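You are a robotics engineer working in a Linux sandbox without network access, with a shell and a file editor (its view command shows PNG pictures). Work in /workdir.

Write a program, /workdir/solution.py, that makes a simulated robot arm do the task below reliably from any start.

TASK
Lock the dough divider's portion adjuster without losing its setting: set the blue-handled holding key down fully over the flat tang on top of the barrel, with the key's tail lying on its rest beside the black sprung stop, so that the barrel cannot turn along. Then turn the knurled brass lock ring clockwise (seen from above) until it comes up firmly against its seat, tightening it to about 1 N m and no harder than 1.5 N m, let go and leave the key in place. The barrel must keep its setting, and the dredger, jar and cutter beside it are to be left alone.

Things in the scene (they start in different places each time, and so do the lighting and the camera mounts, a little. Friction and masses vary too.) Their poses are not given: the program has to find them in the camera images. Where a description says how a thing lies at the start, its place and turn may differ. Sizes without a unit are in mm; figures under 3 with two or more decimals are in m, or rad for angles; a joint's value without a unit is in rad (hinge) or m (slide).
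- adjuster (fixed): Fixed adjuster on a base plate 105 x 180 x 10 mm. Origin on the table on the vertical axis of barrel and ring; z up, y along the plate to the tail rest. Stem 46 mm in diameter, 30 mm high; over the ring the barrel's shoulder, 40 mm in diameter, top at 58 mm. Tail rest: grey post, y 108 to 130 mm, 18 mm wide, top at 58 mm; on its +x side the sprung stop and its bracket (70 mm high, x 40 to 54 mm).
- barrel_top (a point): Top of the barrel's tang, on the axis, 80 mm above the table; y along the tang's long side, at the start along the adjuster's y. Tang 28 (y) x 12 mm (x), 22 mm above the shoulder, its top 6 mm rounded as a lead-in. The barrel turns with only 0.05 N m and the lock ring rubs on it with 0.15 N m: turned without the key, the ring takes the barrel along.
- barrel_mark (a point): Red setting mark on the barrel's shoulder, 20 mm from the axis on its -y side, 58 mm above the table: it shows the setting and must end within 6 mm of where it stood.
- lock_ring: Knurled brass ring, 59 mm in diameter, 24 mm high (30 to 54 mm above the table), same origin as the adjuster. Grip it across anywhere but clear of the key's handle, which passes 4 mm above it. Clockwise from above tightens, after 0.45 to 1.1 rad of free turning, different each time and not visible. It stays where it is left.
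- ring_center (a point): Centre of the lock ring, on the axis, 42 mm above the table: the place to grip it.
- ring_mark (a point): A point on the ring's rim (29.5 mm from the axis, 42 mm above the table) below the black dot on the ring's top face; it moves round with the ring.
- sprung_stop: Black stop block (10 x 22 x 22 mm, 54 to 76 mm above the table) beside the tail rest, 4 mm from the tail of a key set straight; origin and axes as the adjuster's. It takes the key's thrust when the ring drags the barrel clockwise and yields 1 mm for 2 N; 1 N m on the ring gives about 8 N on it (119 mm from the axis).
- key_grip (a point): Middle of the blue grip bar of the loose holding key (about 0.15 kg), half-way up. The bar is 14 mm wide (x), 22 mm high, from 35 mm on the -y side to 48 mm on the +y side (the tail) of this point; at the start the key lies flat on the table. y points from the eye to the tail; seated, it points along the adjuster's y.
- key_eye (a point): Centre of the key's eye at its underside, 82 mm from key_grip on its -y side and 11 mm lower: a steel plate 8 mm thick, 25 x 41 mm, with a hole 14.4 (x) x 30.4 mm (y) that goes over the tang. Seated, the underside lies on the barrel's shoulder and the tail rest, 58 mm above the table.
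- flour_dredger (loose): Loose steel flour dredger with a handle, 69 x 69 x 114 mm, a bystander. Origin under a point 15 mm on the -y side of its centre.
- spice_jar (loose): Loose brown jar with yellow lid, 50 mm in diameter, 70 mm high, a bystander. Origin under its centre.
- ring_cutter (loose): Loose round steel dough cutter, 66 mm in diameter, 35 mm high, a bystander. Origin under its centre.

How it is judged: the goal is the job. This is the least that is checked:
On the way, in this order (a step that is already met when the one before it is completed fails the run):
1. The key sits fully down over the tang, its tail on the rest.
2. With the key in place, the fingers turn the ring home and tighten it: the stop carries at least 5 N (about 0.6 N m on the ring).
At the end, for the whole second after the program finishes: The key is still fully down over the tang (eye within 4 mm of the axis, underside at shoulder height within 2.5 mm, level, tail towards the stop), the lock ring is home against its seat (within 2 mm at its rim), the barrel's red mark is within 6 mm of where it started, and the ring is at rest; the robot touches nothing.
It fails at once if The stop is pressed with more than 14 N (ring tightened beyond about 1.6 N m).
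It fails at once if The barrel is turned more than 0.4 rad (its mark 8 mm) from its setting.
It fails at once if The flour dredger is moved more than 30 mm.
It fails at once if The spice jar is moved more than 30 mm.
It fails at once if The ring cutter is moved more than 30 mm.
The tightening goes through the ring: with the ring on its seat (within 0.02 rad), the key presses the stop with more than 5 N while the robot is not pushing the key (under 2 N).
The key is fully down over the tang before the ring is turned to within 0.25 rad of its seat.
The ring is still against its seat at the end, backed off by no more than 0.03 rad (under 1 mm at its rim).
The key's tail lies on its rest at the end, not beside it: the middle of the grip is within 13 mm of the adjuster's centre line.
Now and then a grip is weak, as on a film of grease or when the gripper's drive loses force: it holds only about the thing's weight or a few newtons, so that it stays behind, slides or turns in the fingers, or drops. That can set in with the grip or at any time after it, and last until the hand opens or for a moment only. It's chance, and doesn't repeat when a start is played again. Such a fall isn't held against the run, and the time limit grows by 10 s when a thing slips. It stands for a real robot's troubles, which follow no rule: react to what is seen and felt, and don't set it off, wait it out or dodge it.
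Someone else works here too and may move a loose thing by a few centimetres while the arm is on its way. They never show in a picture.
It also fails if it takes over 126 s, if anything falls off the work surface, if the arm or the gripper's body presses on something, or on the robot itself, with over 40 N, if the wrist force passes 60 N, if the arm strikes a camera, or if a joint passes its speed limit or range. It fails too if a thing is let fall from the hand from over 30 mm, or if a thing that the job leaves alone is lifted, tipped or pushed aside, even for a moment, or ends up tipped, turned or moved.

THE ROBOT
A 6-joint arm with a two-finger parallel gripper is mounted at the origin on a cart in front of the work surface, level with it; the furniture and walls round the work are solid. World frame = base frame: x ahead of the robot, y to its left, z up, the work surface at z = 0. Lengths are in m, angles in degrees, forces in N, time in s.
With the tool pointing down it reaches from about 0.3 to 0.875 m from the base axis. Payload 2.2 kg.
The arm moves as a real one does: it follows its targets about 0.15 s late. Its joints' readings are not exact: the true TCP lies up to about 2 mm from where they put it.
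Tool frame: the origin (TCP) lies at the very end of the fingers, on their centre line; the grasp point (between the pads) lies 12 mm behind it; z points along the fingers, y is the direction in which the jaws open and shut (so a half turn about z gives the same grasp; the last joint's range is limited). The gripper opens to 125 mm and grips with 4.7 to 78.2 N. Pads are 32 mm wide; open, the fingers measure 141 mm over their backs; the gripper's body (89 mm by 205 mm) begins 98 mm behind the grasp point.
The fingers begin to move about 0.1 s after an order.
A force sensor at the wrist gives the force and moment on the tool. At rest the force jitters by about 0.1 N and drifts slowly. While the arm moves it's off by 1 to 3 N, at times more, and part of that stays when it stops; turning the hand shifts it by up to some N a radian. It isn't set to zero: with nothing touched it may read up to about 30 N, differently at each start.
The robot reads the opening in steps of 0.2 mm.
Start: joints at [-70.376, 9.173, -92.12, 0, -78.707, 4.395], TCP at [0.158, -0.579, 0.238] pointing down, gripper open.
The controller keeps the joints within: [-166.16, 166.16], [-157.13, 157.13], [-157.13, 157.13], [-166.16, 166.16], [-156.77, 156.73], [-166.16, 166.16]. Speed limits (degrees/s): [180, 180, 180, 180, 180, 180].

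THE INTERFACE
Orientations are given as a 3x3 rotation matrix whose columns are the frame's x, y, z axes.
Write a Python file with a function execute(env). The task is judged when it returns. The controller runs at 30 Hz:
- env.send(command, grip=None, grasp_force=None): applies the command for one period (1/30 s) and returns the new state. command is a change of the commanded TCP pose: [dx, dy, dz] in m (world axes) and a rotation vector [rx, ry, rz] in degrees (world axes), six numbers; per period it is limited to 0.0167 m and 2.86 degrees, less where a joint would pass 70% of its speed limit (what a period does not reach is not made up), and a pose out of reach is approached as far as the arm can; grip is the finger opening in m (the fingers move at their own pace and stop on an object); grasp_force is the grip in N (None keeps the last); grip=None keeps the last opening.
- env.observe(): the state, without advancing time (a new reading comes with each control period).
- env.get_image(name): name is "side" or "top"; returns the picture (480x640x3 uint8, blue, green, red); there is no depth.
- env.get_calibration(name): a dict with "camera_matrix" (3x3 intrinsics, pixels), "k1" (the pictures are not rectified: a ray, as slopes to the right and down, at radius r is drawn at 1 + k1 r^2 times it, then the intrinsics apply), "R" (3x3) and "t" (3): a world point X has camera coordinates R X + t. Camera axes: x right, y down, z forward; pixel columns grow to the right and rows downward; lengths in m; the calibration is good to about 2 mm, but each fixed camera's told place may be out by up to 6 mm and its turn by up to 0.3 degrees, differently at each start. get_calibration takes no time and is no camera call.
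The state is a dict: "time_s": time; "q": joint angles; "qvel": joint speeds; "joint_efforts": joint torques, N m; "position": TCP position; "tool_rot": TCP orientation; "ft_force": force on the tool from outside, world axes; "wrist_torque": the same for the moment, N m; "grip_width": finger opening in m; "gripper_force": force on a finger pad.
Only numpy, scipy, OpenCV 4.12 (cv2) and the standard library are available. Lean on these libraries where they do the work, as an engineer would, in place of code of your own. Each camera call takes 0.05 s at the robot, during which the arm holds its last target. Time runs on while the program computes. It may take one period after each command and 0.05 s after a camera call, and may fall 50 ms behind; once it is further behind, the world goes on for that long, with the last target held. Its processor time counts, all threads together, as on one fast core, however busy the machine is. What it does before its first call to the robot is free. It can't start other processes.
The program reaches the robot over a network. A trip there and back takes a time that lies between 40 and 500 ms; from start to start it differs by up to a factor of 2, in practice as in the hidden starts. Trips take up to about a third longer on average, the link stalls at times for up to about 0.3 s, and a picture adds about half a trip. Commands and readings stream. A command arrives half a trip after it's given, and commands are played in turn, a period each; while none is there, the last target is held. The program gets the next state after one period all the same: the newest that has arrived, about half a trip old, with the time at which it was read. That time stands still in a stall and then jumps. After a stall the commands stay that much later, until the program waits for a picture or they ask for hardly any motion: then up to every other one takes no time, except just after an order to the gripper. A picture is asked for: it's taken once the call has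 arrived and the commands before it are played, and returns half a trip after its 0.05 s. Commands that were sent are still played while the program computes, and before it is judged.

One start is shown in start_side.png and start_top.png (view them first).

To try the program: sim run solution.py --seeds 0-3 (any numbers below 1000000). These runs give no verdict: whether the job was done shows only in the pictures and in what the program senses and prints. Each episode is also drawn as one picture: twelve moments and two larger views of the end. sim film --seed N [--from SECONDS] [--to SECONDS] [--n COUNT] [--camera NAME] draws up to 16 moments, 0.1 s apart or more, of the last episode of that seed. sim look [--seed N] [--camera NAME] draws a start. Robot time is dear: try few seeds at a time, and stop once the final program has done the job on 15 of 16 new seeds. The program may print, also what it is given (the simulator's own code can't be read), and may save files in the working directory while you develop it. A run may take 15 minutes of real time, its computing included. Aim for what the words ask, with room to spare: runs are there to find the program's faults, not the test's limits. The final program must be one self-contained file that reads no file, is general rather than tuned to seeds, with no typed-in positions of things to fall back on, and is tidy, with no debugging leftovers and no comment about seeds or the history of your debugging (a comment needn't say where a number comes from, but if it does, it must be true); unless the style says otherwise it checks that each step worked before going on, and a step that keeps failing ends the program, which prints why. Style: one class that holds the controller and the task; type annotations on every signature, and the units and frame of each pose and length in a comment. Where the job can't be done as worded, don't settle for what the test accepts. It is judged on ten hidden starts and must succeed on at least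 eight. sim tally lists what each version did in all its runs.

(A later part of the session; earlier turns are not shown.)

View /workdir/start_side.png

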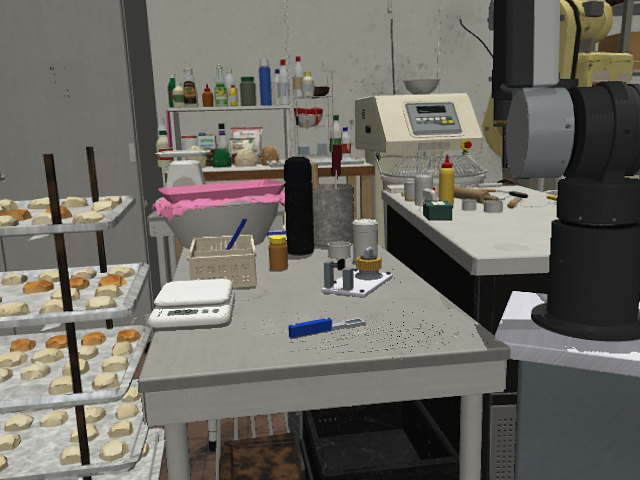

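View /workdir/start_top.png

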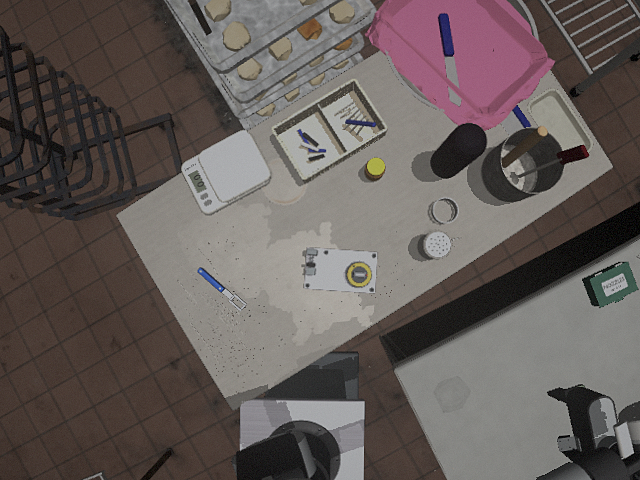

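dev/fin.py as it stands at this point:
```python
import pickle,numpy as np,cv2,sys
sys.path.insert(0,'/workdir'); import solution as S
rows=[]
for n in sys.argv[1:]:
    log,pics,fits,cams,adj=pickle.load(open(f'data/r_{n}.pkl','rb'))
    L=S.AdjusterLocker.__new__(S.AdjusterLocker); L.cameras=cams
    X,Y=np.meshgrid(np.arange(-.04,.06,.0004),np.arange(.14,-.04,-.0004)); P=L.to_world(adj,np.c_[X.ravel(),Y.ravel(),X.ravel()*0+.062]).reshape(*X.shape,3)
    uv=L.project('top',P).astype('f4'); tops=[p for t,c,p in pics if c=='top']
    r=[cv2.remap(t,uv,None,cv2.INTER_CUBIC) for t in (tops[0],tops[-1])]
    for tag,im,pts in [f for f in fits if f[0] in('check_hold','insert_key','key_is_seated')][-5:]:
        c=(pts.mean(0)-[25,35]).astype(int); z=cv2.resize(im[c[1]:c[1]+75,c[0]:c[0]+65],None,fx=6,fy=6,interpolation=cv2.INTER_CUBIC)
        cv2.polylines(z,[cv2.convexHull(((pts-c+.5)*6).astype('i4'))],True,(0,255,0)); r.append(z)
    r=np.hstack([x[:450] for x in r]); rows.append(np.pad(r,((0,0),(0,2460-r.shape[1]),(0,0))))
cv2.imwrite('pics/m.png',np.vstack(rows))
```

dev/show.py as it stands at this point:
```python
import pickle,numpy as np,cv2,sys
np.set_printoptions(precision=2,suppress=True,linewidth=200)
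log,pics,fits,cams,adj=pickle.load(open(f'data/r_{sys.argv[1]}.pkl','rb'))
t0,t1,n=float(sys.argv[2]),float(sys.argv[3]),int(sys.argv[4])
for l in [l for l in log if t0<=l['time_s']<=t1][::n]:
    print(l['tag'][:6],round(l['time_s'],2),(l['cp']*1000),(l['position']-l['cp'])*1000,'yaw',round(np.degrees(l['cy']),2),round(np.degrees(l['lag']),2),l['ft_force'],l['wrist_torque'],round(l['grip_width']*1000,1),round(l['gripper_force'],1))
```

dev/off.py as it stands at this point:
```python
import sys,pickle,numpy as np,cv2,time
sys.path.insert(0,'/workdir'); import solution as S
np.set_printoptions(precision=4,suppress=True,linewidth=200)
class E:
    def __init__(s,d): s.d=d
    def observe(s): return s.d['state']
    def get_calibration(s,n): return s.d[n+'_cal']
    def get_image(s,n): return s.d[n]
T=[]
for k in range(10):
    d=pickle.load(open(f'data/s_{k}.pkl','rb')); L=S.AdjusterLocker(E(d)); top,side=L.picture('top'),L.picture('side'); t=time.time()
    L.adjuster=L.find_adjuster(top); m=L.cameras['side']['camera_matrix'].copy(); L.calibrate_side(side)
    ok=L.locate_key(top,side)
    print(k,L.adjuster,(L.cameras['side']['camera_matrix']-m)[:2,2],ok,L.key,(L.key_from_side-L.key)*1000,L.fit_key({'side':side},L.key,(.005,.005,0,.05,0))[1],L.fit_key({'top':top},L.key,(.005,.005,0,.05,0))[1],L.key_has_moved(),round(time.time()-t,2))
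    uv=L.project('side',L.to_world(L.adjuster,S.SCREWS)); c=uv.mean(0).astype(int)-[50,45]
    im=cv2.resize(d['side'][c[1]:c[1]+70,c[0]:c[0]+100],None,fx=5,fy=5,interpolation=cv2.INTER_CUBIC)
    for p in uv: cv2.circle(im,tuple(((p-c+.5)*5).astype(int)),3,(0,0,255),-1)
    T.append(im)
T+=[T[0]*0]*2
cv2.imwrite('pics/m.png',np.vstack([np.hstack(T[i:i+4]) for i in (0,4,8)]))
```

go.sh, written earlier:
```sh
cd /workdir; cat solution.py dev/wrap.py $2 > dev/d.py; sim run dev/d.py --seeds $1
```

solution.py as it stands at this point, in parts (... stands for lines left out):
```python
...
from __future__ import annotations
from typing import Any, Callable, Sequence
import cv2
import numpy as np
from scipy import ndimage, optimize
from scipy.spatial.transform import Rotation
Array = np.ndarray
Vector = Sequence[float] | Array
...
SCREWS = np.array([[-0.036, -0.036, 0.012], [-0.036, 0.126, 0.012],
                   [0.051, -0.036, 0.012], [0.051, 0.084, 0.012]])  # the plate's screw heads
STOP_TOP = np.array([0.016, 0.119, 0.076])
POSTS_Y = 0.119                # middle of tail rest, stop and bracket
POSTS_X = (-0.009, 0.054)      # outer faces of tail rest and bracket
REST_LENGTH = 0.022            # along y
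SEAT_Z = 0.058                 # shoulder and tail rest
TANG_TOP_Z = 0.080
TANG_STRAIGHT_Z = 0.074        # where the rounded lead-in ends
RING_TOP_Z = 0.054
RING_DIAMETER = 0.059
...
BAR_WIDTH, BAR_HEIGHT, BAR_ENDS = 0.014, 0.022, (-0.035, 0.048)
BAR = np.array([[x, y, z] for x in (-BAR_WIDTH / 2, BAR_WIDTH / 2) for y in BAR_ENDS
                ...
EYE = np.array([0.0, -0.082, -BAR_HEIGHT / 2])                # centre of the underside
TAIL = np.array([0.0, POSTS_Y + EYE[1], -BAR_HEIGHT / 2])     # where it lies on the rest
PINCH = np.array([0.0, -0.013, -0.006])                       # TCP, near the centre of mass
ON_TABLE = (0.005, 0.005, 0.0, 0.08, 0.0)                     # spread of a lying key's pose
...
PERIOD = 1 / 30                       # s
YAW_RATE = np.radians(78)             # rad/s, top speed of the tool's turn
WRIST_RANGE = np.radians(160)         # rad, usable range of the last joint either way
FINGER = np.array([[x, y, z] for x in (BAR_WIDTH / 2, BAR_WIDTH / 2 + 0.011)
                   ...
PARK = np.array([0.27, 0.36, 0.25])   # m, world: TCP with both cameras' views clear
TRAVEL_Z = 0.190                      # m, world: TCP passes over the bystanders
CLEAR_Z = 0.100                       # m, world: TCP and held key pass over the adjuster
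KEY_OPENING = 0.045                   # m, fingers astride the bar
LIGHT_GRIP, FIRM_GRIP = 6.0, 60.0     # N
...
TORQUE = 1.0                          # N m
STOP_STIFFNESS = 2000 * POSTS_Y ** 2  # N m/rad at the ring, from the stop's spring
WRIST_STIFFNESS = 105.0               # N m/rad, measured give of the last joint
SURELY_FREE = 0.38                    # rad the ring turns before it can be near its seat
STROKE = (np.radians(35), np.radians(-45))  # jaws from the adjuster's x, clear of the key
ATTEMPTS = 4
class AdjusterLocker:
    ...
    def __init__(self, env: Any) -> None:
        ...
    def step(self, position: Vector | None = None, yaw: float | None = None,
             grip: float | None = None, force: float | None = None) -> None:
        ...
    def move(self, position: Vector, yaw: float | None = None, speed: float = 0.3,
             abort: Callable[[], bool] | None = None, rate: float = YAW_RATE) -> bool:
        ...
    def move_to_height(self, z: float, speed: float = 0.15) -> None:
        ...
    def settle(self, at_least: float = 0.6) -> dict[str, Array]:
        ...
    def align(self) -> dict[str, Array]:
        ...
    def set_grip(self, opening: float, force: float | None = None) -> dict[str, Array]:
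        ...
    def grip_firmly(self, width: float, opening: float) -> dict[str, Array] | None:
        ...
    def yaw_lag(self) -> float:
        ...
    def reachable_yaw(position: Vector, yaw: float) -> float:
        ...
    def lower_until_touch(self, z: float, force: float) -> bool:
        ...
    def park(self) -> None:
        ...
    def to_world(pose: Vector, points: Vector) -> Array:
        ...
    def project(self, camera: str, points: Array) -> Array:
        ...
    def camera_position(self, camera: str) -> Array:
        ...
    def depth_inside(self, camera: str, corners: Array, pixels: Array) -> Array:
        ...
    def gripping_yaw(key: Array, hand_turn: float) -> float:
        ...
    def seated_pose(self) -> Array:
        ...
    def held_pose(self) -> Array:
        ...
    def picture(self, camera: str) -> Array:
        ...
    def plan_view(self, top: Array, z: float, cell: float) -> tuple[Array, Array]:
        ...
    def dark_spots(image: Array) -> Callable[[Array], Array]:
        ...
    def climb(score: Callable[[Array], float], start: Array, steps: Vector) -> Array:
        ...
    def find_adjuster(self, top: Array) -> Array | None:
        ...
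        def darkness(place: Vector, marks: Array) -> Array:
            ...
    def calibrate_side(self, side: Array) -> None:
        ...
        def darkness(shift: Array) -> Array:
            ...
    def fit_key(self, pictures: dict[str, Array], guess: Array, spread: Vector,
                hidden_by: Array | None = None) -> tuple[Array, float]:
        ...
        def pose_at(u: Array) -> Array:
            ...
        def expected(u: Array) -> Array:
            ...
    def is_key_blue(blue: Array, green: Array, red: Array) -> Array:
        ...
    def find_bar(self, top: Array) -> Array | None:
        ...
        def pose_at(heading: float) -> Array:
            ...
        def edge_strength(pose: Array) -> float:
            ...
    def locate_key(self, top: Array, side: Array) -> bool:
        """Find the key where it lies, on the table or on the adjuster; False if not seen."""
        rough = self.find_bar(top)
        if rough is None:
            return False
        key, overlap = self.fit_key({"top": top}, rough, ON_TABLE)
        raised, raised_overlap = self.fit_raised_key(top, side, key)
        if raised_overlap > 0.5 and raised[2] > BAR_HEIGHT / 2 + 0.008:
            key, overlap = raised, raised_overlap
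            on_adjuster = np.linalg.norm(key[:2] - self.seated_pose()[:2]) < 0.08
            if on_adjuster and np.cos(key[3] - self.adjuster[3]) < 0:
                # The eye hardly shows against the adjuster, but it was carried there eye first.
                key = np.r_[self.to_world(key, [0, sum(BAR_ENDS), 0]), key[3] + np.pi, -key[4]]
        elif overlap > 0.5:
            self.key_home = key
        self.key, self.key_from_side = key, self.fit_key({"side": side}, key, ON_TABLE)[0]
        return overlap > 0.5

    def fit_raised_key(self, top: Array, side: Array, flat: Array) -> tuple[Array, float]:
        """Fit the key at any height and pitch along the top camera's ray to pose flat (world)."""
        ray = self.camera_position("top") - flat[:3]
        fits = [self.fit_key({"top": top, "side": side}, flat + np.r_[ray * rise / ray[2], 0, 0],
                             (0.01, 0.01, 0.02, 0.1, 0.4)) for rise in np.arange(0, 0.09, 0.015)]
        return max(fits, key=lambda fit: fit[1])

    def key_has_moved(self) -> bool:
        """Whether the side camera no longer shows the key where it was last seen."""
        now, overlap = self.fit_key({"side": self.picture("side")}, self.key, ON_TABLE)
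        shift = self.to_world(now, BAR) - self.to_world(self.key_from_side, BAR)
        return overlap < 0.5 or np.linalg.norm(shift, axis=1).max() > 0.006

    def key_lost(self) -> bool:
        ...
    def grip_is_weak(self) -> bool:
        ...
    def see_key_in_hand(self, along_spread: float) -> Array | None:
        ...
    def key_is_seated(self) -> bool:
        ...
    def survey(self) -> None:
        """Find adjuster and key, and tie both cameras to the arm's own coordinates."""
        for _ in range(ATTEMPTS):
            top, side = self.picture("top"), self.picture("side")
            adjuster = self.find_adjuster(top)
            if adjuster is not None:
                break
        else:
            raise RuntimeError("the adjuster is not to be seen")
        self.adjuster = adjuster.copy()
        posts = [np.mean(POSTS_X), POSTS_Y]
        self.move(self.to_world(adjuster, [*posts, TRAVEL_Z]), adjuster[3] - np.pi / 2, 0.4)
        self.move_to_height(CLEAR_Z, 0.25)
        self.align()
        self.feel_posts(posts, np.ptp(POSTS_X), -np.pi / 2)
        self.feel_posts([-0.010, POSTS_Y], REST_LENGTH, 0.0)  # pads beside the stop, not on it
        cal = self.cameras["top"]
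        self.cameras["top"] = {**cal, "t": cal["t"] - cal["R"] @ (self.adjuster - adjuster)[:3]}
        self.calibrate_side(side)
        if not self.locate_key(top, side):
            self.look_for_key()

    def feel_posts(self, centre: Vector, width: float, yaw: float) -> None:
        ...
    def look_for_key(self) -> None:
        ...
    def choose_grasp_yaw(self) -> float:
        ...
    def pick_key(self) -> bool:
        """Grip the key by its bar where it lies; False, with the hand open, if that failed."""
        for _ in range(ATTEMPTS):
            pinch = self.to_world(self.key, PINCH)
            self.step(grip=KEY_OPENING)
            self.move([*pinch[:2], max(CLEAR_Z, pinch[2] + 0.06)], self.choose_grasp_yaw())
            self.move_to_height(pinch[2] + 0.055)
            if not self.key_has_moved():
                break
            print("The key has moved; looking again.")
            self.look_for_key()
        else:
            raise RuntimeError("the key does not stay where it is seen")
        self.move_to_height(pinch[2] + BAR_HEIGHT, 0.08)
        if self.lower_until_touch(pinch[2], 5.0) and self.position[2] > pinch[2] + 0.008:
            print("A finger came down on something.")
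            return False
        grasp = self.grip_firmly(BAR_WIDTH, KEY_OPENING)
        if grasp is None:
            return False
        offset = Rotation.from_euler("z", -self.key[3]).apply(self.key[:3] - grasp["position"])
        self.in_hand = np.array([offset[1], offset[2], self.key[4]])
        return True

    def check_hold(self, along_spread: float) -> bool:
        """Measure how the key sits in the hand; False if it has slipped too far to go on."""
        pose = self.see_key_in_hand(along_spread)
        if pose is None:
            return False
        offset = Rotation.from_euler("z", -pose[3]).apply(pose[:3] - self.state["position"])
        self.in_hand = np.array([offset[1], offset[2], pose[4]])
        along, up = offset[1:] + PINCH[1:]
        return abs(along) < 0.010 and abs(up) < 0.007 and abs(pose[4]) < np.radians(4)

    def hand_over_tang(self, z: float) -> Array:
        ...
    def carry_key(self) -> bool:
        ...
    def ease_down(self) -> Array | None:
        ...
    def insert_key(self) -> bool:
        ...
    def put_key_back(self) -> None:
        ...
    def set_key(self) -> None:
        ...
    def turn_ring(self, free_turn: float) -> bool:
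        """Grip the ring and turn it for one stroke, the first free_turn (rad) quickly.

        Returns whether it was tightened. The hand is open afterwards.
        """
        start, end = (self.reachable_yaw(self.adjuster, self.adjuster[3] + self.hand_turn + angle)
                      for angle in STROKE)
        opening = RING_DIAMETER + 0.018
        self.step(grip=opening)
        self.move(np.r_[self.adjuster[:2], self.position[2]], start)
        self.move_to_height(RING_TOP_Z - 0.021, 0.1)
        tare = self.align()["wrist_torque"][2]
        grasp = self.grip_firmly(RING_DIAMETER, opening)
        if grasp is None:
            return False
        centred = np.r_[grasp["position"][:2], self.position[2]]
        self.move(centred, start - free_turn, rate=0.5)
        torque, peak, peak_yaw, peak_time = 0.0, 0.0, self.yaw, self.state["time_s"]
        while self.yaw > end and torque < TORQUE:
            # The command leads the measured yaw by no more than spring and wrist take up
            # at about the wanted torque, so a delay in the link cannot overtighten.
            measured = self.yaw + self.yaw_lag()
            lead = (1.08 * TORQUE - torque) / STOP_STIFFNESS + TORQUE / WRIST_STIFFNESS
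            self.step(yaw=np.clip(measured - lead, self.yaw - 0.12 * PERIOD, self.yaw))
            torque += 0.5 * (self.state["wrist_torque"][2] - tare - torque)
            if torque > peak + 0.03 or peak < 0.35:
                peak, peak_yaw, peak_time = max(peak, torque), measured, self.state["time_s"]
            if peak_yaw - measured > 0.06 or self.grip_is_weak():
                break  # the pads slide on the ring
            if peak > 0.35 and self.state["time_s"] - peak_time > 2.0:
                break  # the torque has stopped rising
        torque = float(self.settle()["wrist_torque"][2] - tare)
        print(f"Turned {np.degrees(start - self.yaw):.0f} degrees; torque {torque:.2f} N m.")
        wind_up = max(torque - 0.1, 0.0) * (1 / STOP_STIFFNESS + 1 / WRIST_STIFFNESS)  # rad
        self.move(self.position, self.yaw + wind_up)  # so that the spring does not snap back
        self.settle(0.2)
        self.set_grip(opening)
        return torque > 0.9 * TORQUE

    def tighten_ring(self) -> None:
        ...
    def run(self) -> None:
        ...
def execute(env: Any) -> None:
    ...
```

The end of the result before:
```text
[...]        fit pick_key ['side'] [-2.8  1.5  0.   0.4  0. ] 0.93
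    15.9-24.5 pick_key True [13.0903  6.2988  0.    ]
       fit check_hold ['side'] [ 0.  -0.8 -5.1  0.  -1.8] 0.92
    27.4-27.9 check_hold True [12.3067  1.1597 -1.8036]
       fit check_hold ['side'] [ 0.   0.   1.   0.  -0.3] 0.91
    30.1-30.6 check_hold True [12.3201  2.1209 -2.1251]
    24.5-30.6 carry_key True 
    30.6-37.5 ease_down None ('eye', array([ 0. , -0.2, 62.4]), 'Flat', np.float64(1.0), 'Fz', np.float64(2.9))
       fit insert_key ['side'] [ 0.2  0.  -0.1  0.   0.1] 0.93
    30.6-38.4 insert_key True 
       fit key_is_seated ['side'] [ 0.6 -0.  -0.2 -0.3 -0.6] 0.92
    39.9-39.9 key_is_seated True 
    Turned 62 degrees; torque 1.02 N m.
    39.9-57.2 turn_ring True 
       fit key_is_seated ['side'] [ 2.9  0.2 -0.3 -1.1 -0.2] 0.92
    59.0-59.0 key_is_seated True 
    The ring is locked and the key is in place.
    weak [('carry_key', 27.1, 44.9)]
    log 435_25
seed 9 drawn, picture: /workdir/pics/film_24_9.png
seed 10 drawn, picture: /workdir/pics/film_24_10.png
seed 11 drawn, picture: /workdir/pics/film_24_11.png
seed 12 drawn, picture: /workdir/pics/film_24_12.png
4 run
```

```bash
cd /workdir; python3 dev/fin.py 553_98 422_132 435_25 589_213; python3 dev/show.py 422_132 82.5 93 7 | cut -c8-
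```

View /workdir/pics/m.png

```text
82.53 [ 422.49 -132.54   33.  ] [-0.29  0.22 17.26] yaw -45.05 0.0 [ 2.2  -0.19  6.27] [ 0.12  0.   -0.05] 77.0 0.0
82.77 [ 422.49 -132.54   33.  ] [-0.36  0.08  3.14] yaw -45.05 -0.02 [ 2.26 -1.54  6.49] [ 0.14  0.   -0.04] 77.0 0.0
82.99 [ 422.49 -132.54   33.  ] [ 0.07 -0.09  0.28] yaw -45.05 -0.01 [ 2.5  -0.73  6.39] [ 0.13  0.02 -0.04] 77.0 0.0
83.23 [ 422.49 -132.54   33.  ] [ 0.01 -0.08  0.05] yaw -45.05 -0.0 [ 2.36 -0.57  6.23] [ 0.12  0.01 -0.03] 77.0 0.0
83.46 [ 422.49 -132.54   33.  ] [-0.13 -0.04 -0.13] yaw -45.05 -0.0 [ 2.52 -0.56  6.37] [ 0.13  0.02 -0.05] 77.0 0.0
83.7 [ 422.49 -132.54   33.  ] [-0.21 -0.06 -0.18] yaw -45.05 -0.0 [ 2.18 -0.81  6.48] [ 0.07  0.05 -0.04] 58.9 6.1
83.93 [ 422.49 -132.54   33.  ] [-0.23 -0.07 -0.17] yaw -45.05 -0.0 [ 2.46 -0.7   6.44] [ 0.08  0.07 -0.03] 58.9 6.0
84.16 [ 422.49 -132.54   33.  ] [-0.24 -0.07 -0.18] yaw -45.05 -0.0 [ 2.36 -0.74  6.58] [ 0.09  0.05 -0.04] 58.9 6.0
84.39 [ 422.49 -132.54   33.  ] [-0.24 -0.09 -0.18] yaw -45.05 -0.0 [ 2.27 -0.83  6.44] [ 0.06  0.08 -0.04] 58.5 60.0
84.62 [ 422.48 -132.54   33.  ] [-0.23 -0.09 -0.18] yaw -46.07 1.02 [ 2.27 -0.95  6.49] [ 0.05  0.07 -0.04] 58.5 60.0
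84.86 [ 422.43 -132.56   33.  ] [-0.19 -0.06 -0.19] yaw -50.49 5.44 [ 2.22 -0.96  6.81] [ 0.05  0.07 -0.04] 58.5 60.0
85.1 [ 422.35 -132.59   33.  ] [-0.12 -0.05 -0.19] yaw -56.89 9.95 [ 2.06 -0.63  6.41] [0.09 0.04 0.02] 58.5 60.0
85.33 [ 422.28 -132.61   33.  ] [-0.02  0.   -0.19] yaw -62.93 11.38 [ 1.79 -1.06  6.18] [0.09 0.04 0.04] 58.5 60.0
85.57 [ 422.24 -132.63   33.  ] [ 0.01  0.01 -0.19] yaw -66.45 9.15 [ 0.46 -0.94  7.15] [ 0.12 -0.05  0.14] 58.5 60.0
85.8 [ 422.24 -132.63   33.  ] [ 0.01  0.03 -0.21] yaw -66.82 3.92 [0.02 0.23 7.57] [ 0.15 -0.11  0.14] 58.5 60.0
86.03 [ 422.24 -132.63   33.  ] [ 0.02  0.04 -0.21] yaw -67.63 1.45 [ 0.27 -0.57  8.17] [ 0.08 -0.14  0.14] 58.5 60.0
86.27 [ 422.24 -132.63   33.  ] [ 0.03  0.03 -0.19] yaw -69.1 2.3 [ 0.06 -1.01  8.63] [ 0.03 -0.15  0.15] 58.5 60.0
86.49 [ 422.24 -132.63   33.  ] [ 0.04  0.04 -0.21] yaw -70.08 2.18 [ 0.27 -1.08  9.07] [-0.03 -0.16  0.15] 58.5 60.0
86.72 [ 422.24 -132.63   33.  ] [ 0.05  0.04 -0.2 ] yaw -71.38 2.24 [ 0.43 -0.57  9.93] [ 0.01 -0.19  0.15] 58.5 60.0
86.96 [ 422.24 -132.63   33.  ] [ 0.02  0.04 -0.21] yaw -72.54 2.2 [ 0.35 -0.93  9.46] [ 0.02 -0.26  0.15] 58.5 60.0
87.19 [ 422.24 -132.63   33.  ] [ 0.06  0.03 -0.18] yaw -73.76 2.24 [ 0.6  -0.58  9.26] [ 0.03 -0.28  0.15] 58.5 60.0
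87.43 [ 422.24 -132.63   33.  ] [ 0.03  0.06 -0.21] yaw -74.97 2.17 [ 0.08 -0.29  9.14] [ 0.02 -0.3   0.15] 58.5 60.0
87.67 [ 422.24 -132.63   33.  ] [ 0.03  0.05 -0.22] yaw -76.15 2.18 [ 0.52 -0.53  9.27] [ 0.02 -0.3   0.15] 58.5 60.0
87.9 [ 422.24 -132.63   33.  ] [ 0.07  0.05 -0.19] yaw -77.37 2.16 [ 0.05 -0.21  9.36] [ 0.03 -0.32  0.15] 58.5 60.0
88.12 [ 422.24 -132.63   33.  ] [ 0.03  0.05 -0.21] yaw -78.54 2.2 [ 0.24 -0.66  9.42] [ 0.02 -0.33  0.16] 58.5 60.0
88.36 [ 422.24 -132.63   33.  ] [ 0.05  0.05 -0.19] yaw -79.72 2.17 [-0.03 -0.56  8.85] [-0.   -0.44  0.16] 58.5 60.0
88.6 [ 422.24 -132.63   33.  ] [ 0.02  0.07 -0.21] yaw -80.93 2.15 [ 0.94 -0.23  8.37] [-0.04 -0.54  0.16] 58.5 60.0
88.83 [ 422.24 -132.63   33.  ] [ 0.05  0.06 -0.19] yaw -82.1 2.14 [ 0.51 -0.63  7.77] [-0.05 -0.62  0.17] 58.5 60.0
89.06 [ 422.24 -132.63   33.  ] [ 0.03  0.07 -0.21] yaw -83.3 2.18 [ 0.91 -0.32  7.81] [-0.07 -0.71  0.16] 58.5 60.0
89.3 [ 422.24 -132.63   33.  ] [ 0.05  0.06 -0.19] yaw -84.44 2.1 [ 0.58 -0.29  7.33] [-0.09 -0.78  0.16] 58.5 60.0
89.53 [ 422.24 -132.63   33.  ] [ 0.    0.05 -0.22] yaw -85.62 2.1 [ 1.3  -0.55  7.04] [-0.12 -0.87  0.16] 58.5 60.0
89.76 [ 422.24 -132.63   33.  ] [ 0.04  0.06 -0.2 ] yaw -86.35 1.8 [ 1.43 -0.19  7.4 ] [-0.08 -0.98  0.41] 58.5 60.0
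90.0 [ 422.24 -132.63   33.  ] [ 0.03  0.05 -0.19] yaw -86.94 1.32 [1.38 0.01 6.76] [-0.07 -1.08  0.68] 58.5 60.0
90.22 [ 422.24 -132.63   33.  ] [ 0.03  0.04 -0.18] yaw -87.3 0.98 [1.67 0.59 6.5 ] [ 0.06 -1.2   0.83] 58.5 60.0
90.47 [ 422.24 -132.63   33.  ] [ 0.04  0.03 -0.17] yaw -87.57 0.68 [1.93 1.05 6.06] [ 0.1  -1.31  0.97] 58.5 60.0
90.69 [ 422.24 -132.63   33.  ] [ 0.02  0.05 -0.17] yaw -87.6 0.34 [2.26 1.21 5.64] [ 0.12 -1.38  1.05] 58.5 60.0
90.93 [ 422.24 -132.63   33.  ] [ 0.02  0.06 -0.18] yaw -87.6 0.09 [2.41 1.26 5.39] [ 0.13 -1.47  1.14] 58.5 60.0
91.17 [ 422.24 -132.63   33.  ] [ 0.03  0.04 -0.17] yaw -87.42 -0.16 [2.85 0.96 5.13] [ 0.14 -1.55  1.14] 58.5 60.0
91.39 [ 422.24 -132.63   33.  ] [ 0.01  0.04 -0.16] yaw -85.23 -2.36 [2.93 1.21 4.71] [ 0.16 -1.61  1.17] 58.5 60.0
91.62 [ 422.24 -132.63   33.  ] [ 0.    0.05 -0.17] yaw -84.83 -2.32 [3.63 1.03 4.76] [ 0.12 -1.65  0.83] 58.5 60.0
91.86 [ 422.24 -132.63   33.  ] [ 0.05  0.04 -0.16] yaw -84.83 -0.64 [3.87 0.71 4.54] [ 0.08 -1.67  0.4 ] 58.5 60.0
92.1 [ 422.24 -132.63   33.  ] [-0.    0.04 -0.18] yaw -84.83 -0.17 [4.06 0.58 4.81] [ 0.06 -1.75  0.32] 58.5 60.0
92.33 [ 422.24 -132.63   33.  ] [-0.03  0.04 -0.19] yaw -84.83 -0.1 [4.18 0.51 4.8 ] [ 0.05 -1.76  0.29] 58.5 60.0
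92.57 [ 422.24 -132.63   33.  ] [-2.55  0.4  -0.25] yaw -84.83 -0.22 [-0.49  1.27  8.57] [ 0.03 -0.01 -0.01] 64.4 0.0
92.8 [ 422.24 -132.63   33.  ] [-4.31  0.8  -1.62] yaw -84.83 -0.13 [-1.14  0.6   5.72] [ 0.1  -0.02  0.03] 76.8 0.0
```

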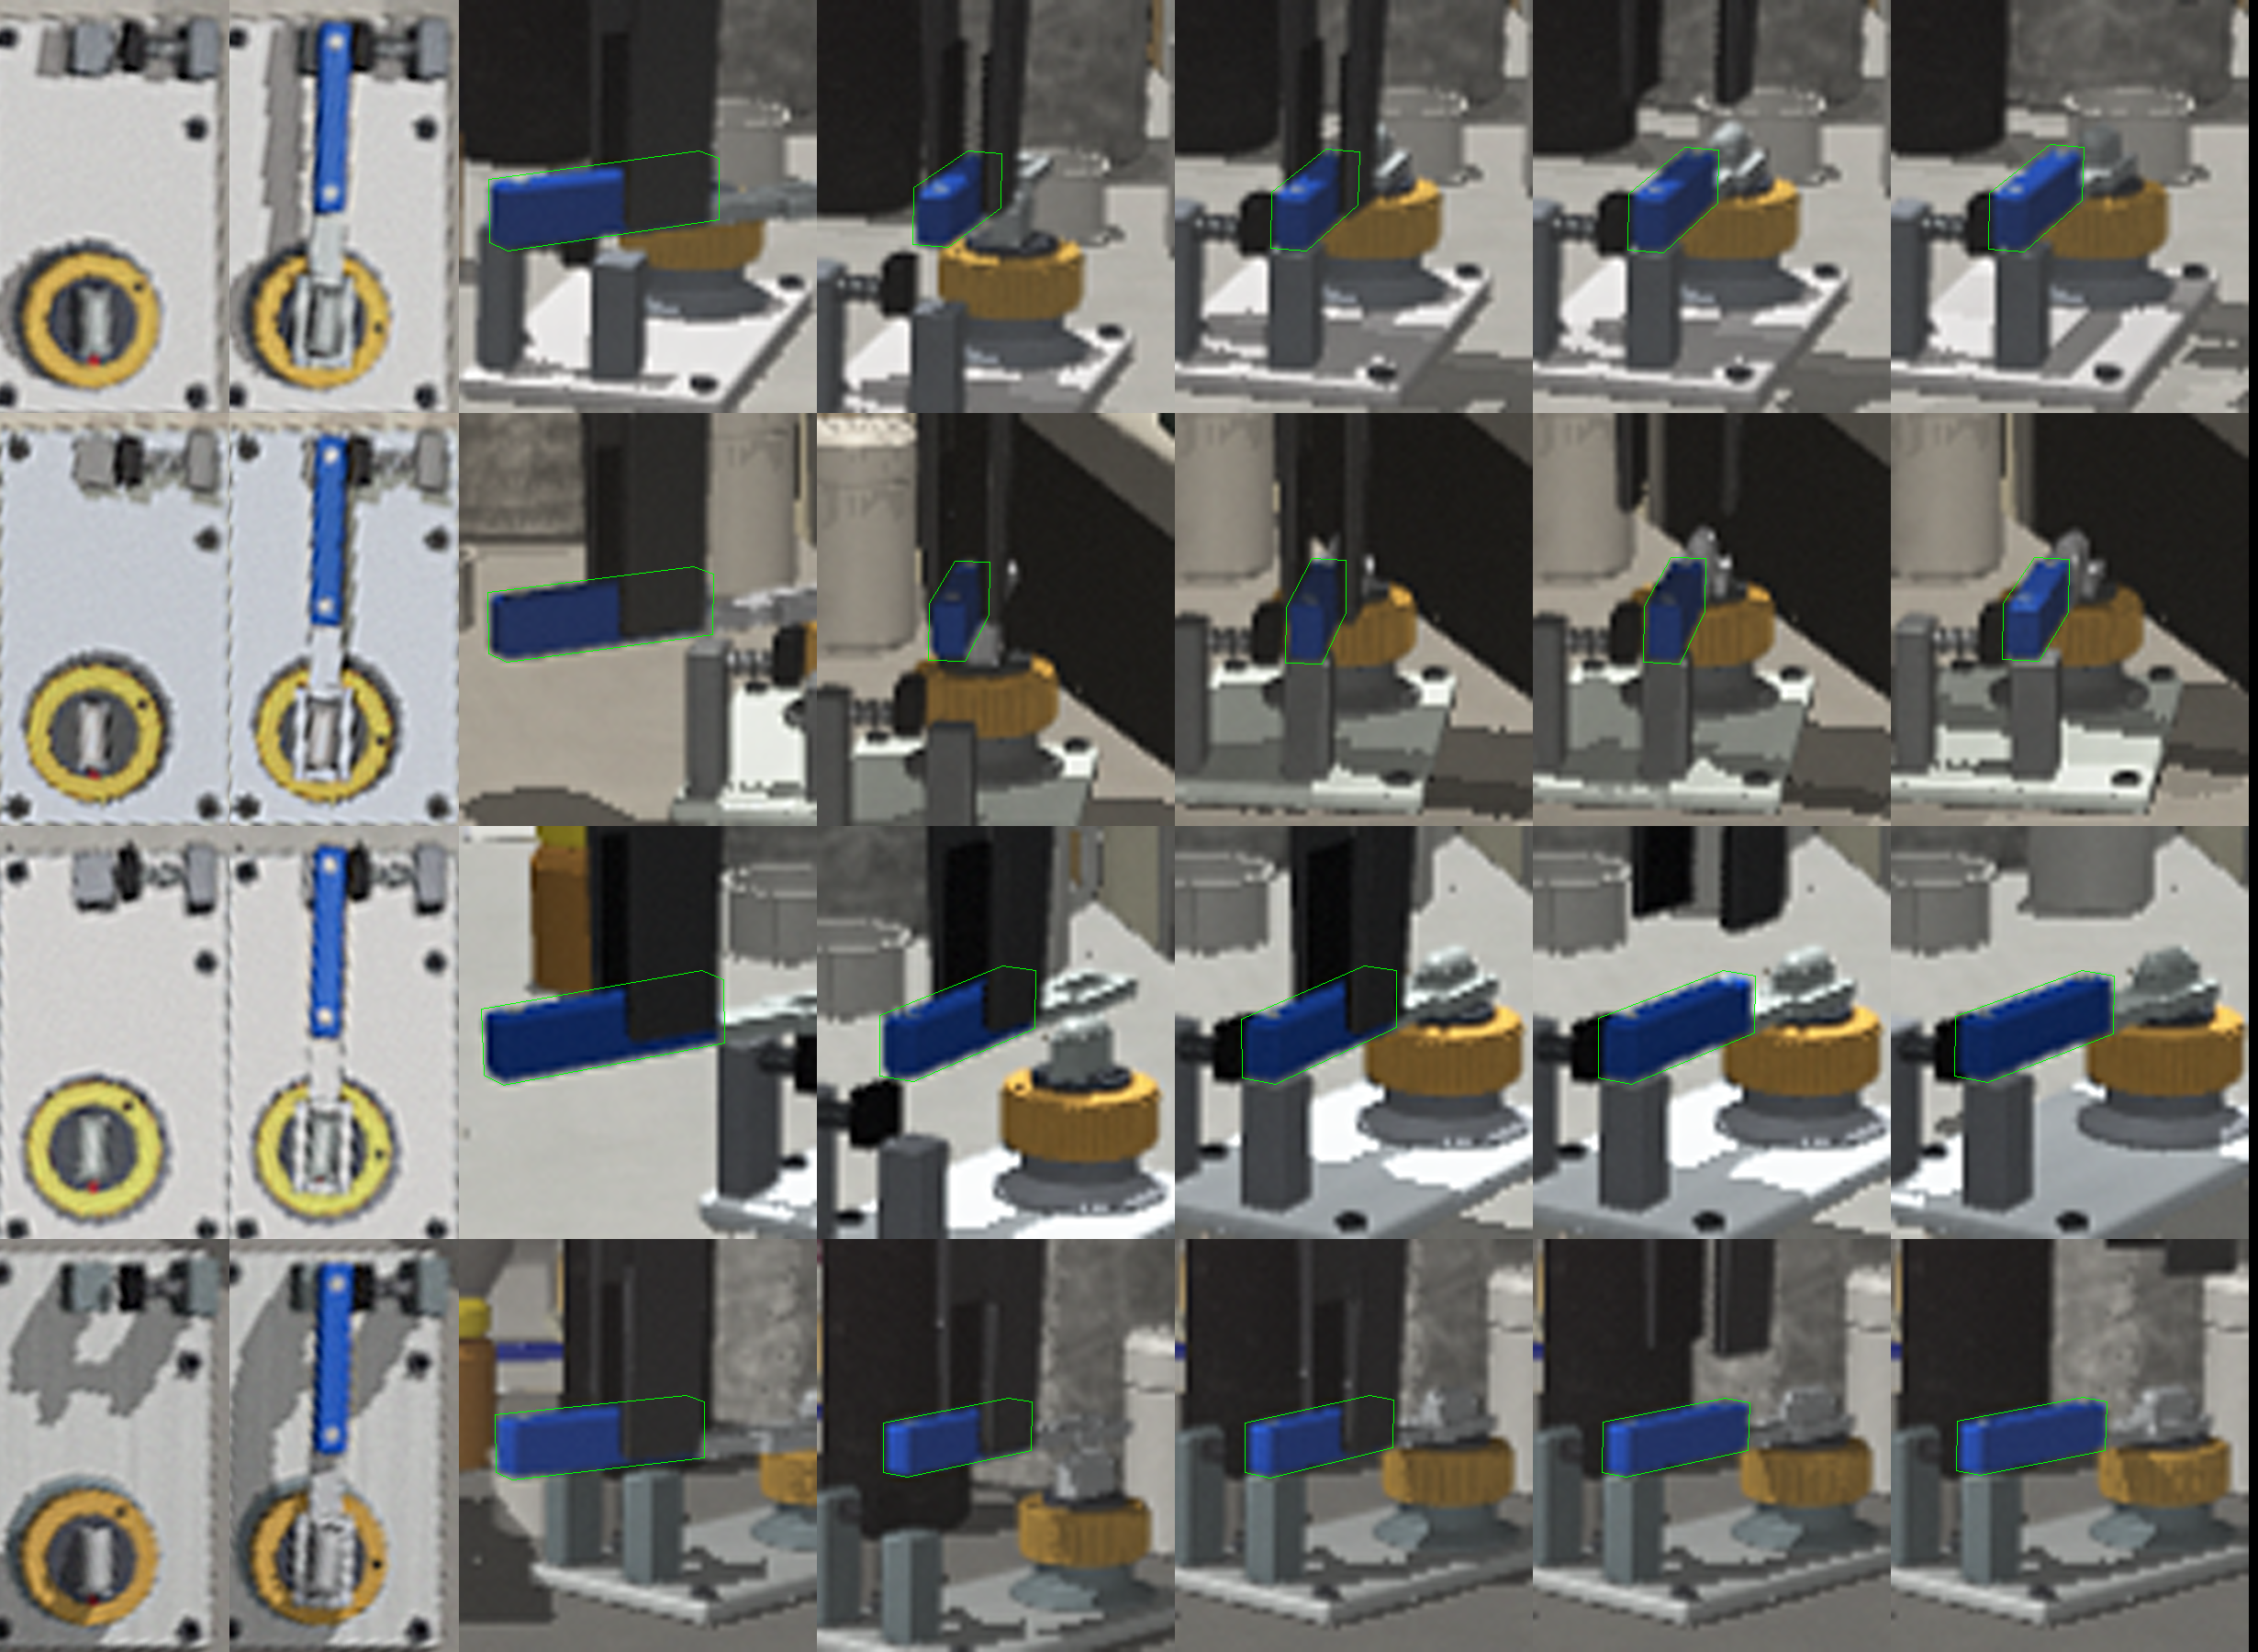

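```bash
cd /workdir; python3 - <<'E'
s=open('solution.py').read()
def rep(a,b):
    global s
    assert s.count(a)==1,a
    s=s.replace(a,b)
rep("(1.08 * TORQUE - torque)","(1.03 * TORQUE - torque)")
rep("torque < TORQUE:","torque < 0.97 * TORQUE:")
rep("torque > 0.9 * TORQUE","torque > 0.88 * TORQUE")
rep("""        self.in_hand = np.array([offset[1], offset[2], pose[4]])
        along, up = offset[1:] + PINCH[1:]
""","""        if abs(offset[1] - self.in_hand[0]) < 0.003:  # within this camera's error
            offset[1] = self.in_hand[0]
        self.in_hand = np.array([offset[1], offset[2], pose[4]])
        along, up = offset[1:] + PINCH[1:]
""")
a=s.index("        raised, raised_overlap = "); b=s.index("    def key_has_moved")
s=s[:a]+'''        from_side, side_overlap = self.fit_key({"side": side}, key, ON_TABLE)
        if side_overlap < 0.55 or np.linalg.norm(from_side[:2] - key[:2]) > 0.016:
            key, overlap = self.fit_raised_key(top, side, key)  # the views disagree on the table
            from_side, _ = self.fit_key({"side": side}, key, ON_TABLE)
        self.key, self.key_from_side = key, from_side
        return overlap > 0.5

    def fit_raised_key(self, top: Array, side: Array, flat: Array) -> tuple[Array, float]:
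        """Fit the key at any height and pitch along the top camera's ray to pose flat (world)."""
        ray = self.camera_position("top") - flat[:3]
        fits = [self.fit_key({"top": top, "side": side}, flat + np.r_[ray * rise / ray[2], 0, 0],
                             (0.01, 0.01, 0.02, 0.1, 0.4)) for rise in np.arange(0, 0.09, 0.015)]
        key, overlap = max(fits, key=lambda fit: fit[1])
        on_adjuster = np.linalg.norm(key[:2] - self.seated_pose()[:2]) < 0.08
        if on_adjuster and np.cos(key[3] - self.adjuster[3]) < 0:
            # The eye hardly shows against the adjuster, but it was carried there eye first.
            key = np.r_[self.to_world(key, [0, sum(BAR_ENDS), 0]), key[3] + np.pi, -key[4]]
        key[2] = max(key[2], BAR_HEIGHT / 2)
        return key, overlap

'''+s[b:]
rep("""        if not self.locate_key(top, side):
            self.look_for_key()
""","""        if not self.locate_key(top, side):
            self.look_for_key()
        self.key_home = self.key
""")
rep("""            print("The key has moved; looking again.")
            self.look_for_key()
""","""            print("The key has moved; looking again.")
            self.look_for_key()
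""")
open('solution.py','w').write(s)
E
python3 dev/off.py | cut -c60-130
cat > dev/i4.py <<'E'

_ed=Dev.insert_key
def _e(s):
    if not getattr(s,'c1',0):
        s.c1=1; s.move(s.position+s.to_world(s.adjuster,[0,.011,-.005])-s.adjuster[:3]); s.settle(); s.set_grip(.02); s.settle(); s.set_grip(.04); s.move_to_height(.13); s.set_grip(0.); return False
    return _ed(s)
Dev.insert_key=_e
E
sh dev/go.sh 13 dev/i4.py
```

```text
8] True [0.505  0.3204 0.011  0.3168 0.    ] [ 0.5638 -5.0882  0.      
 True [0.5453 0.2994 0.011  3.2455 0.    ] [-4.4368  0.9069  0.     16.
8] True [0.5444 0.2009 0.011  3.7147 0.    ] [ 3.2407 -8.5826  0.     2
 ] True [0.5236 0.2341 0.011  3.6352 0.    ] [  4.4866  -5.1556   0.   
5] True [0.4003 0.2728 0.011  2.1984 0.    ] [-1.2555 -2.882   0.     -
 True [ 0.5199  0.3582  0.011  -0.4845  0.    ] [-2.7579 -1.512   0.   
1] True [0.5265 0.0937 0.011  2.2816 0.    ] [  0.5247  -2.0903   0.   
7] True [0.4211 0.0933 0.011  1.3616 0.    ] [ -0.3357   0.4231   0.   
4] True [0.4509 0.2249 0.011  0.3    0.    ] [-3.6547  0.3852  0.      
2] True [0.4574 0.1953 0.011  0.3869 0.    ] [-0.3936 -3.3166  0.     -
seed 13: ran (129.57 s, 0.38 s of it while the program computed)
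  peaks (forces smoothed over 0.04 s; joint_speed as a share of its limit): {'wrist_N': 13.98, 'joint_speed': 0.59}; upsets: ['holding_key was moved 32 mm at 5.3 s']
  printed:
    5.7-10.0 feel_posts None [-2.7994  0.4093]
    10.0-15.2 feel_posts None [-0.4467 -3.1265]
    0.0-15.2 survey None (array([ 0.4665, -0.1725,  0.    , -0.1449,  0.    ]), array([0.4729, 0.2035, 0.011 , 3.3801, 0.    ]))
    The key has moved; looking again.
       fit look_for_key ['top'] [-0.1 -1.4  0.  -0.4  0. ] 0.79
       fit look_for_key ['side'] [ 0.5  7.4  0.  -1.   0. ] 0.81
    17.1-20.0 look_for_key None 
       fit pick_key ['side'] [ 0.8  7.1  0.  -0.7  0. ] 0.81
    15.2-28.6 pick_key True [13.1049  6.2646  0.    ]
       fit check_hold ['side'] [ 0.  -0.6  0.   0.  -0.3] 0.92
    33.1-33.5 check_hold True [13.1049  6.2974 -0.3379]
       fit check_hold ['side'] [-0.3 -0.1  0.3  0.   0.1] 0.92
    35.8-36.1 check_hold True [13.1049  6.6081 -0.1921]
    28.6-36.1 carry_key True 
    The key slipped or would not go on; taking it anew.
    40.8-41.6 put_key_back None 
       fit key_is_seated ['side'] [ 7.8  0.4  2.3  0.9 -9.3] 0.91
    42.0-42.0 key_is_seated False 
       fit look_for_key ['top'] [ 0.1  0.1  0.  -0.2  0. ] 0.83
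       fit look_for_key ['side'] [0. 0. 0. 0. 0.] 0.0
       fit look_for_key ['top', 'side'] [ -0.2  -0.5  34.5   0.3 -10.3] 0.86
       fit look_for_key ['top', 'side'] [-0.1 -0.6 19.   0.3 -9.8] 0.87
       fit look_for_key ['top', 'side'] [-0.1 -0.7  3.8  0.3 -9.4] 0.87
       fit look_for_key ['top', 'side'] [  0.   -0.8 -11.2   0.3  -9.4] 0.88
       fit look_for_key ['side'] [ 0.  -0.3  0.   0.3  0. ] 0.91
    42.0-45.7 look_for_key None 
       fit pick_key ['side'] [-0.5  0.3 -0.  -0.1  0. ] 0.91
    45.7-55.5 pick_key True [13.7091  4.0543 -9.4373]
       fit check_hold ['side'] [ 0.  -1.2  0.3  0.  -0.7] 0.92
    57.6-58.1 check_hold False [ 13.7091   4.356  -10.1063]
    55.5-58.1 carry_key False 
    The key slipped or would not go on; taking it anew.
    58.1-68.1 put_key_back None 
       fit key_is_seated ['side'] [0. 0. 0. 0. 0.] 0.0
    69.3-69.3 key_is_seated False 
       fit look_for_key ['top'] [-0.1 -2.1  0.  -0.1  0. ] 0.8
       fit look_for_key ['side'] [ 0.9  6.8  0.  -0.2  0. ] 0.82
    69.3-71.7 look_for_key None 
       fit pick_key ['side'] [ 1.2  6.5  0.  -0.1  0. ] 0.82
    71.7-80.1 pick_key True [13.1439  6.282   0.    ]
       fit check_hold ['side'] [ 0.  -0.7  0.1  0.  -0.4] 0.93
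    84.6-85.0 check_hold True [13.1439  6.4183 -0.3922]
       fit check_hold ['side'] [-0.2 -0.1 -2.5  0.  -0.2] 0.92
    87.3-87.7 check_hold True [13.1439  3.9426 -0.5857]
    80.1-87.7 carry_key True 
    87.7-94.1 ease_down None ('eye', array([-0.1, -0.1, 59.2]), 'Flat', np.float64(0.9), 'Fz', np.float64(3.0))
       fit insert_key ['side'] [-0.  -0.   0.2  0.  -0.6] 0.92
    87.7-94.9 insert_key True 
       fit key_is_seated ['side'] [ 0.1 -0.  -0.4 -0.1 -0.2] 0.92
    96.4-96.4 key_is_seated True 
    Turned 74 degrees; torque 0.87 N m.
    96.4-115.3 turn_ring False 
    The ring is not tight yet; taking a new grip.
    Turned 7 degrees; torque 1.11 N m.
    115.3-126.0 turn_ring True 
       fit key_is_seated ['side'] [ 2.3  0.1  0.1 -1.1 -0.6] 0.91
    127.7-127.7 key_is_seated True 
    The ring is locked and the key is in place.
    weak [('carry_key', 55.5, 56.7), ('carry_key', 87.0, 20.4)]
    log 466_172
seed 13 drawn, picture: /workdir/pics/film_25_13.png
1 run
```

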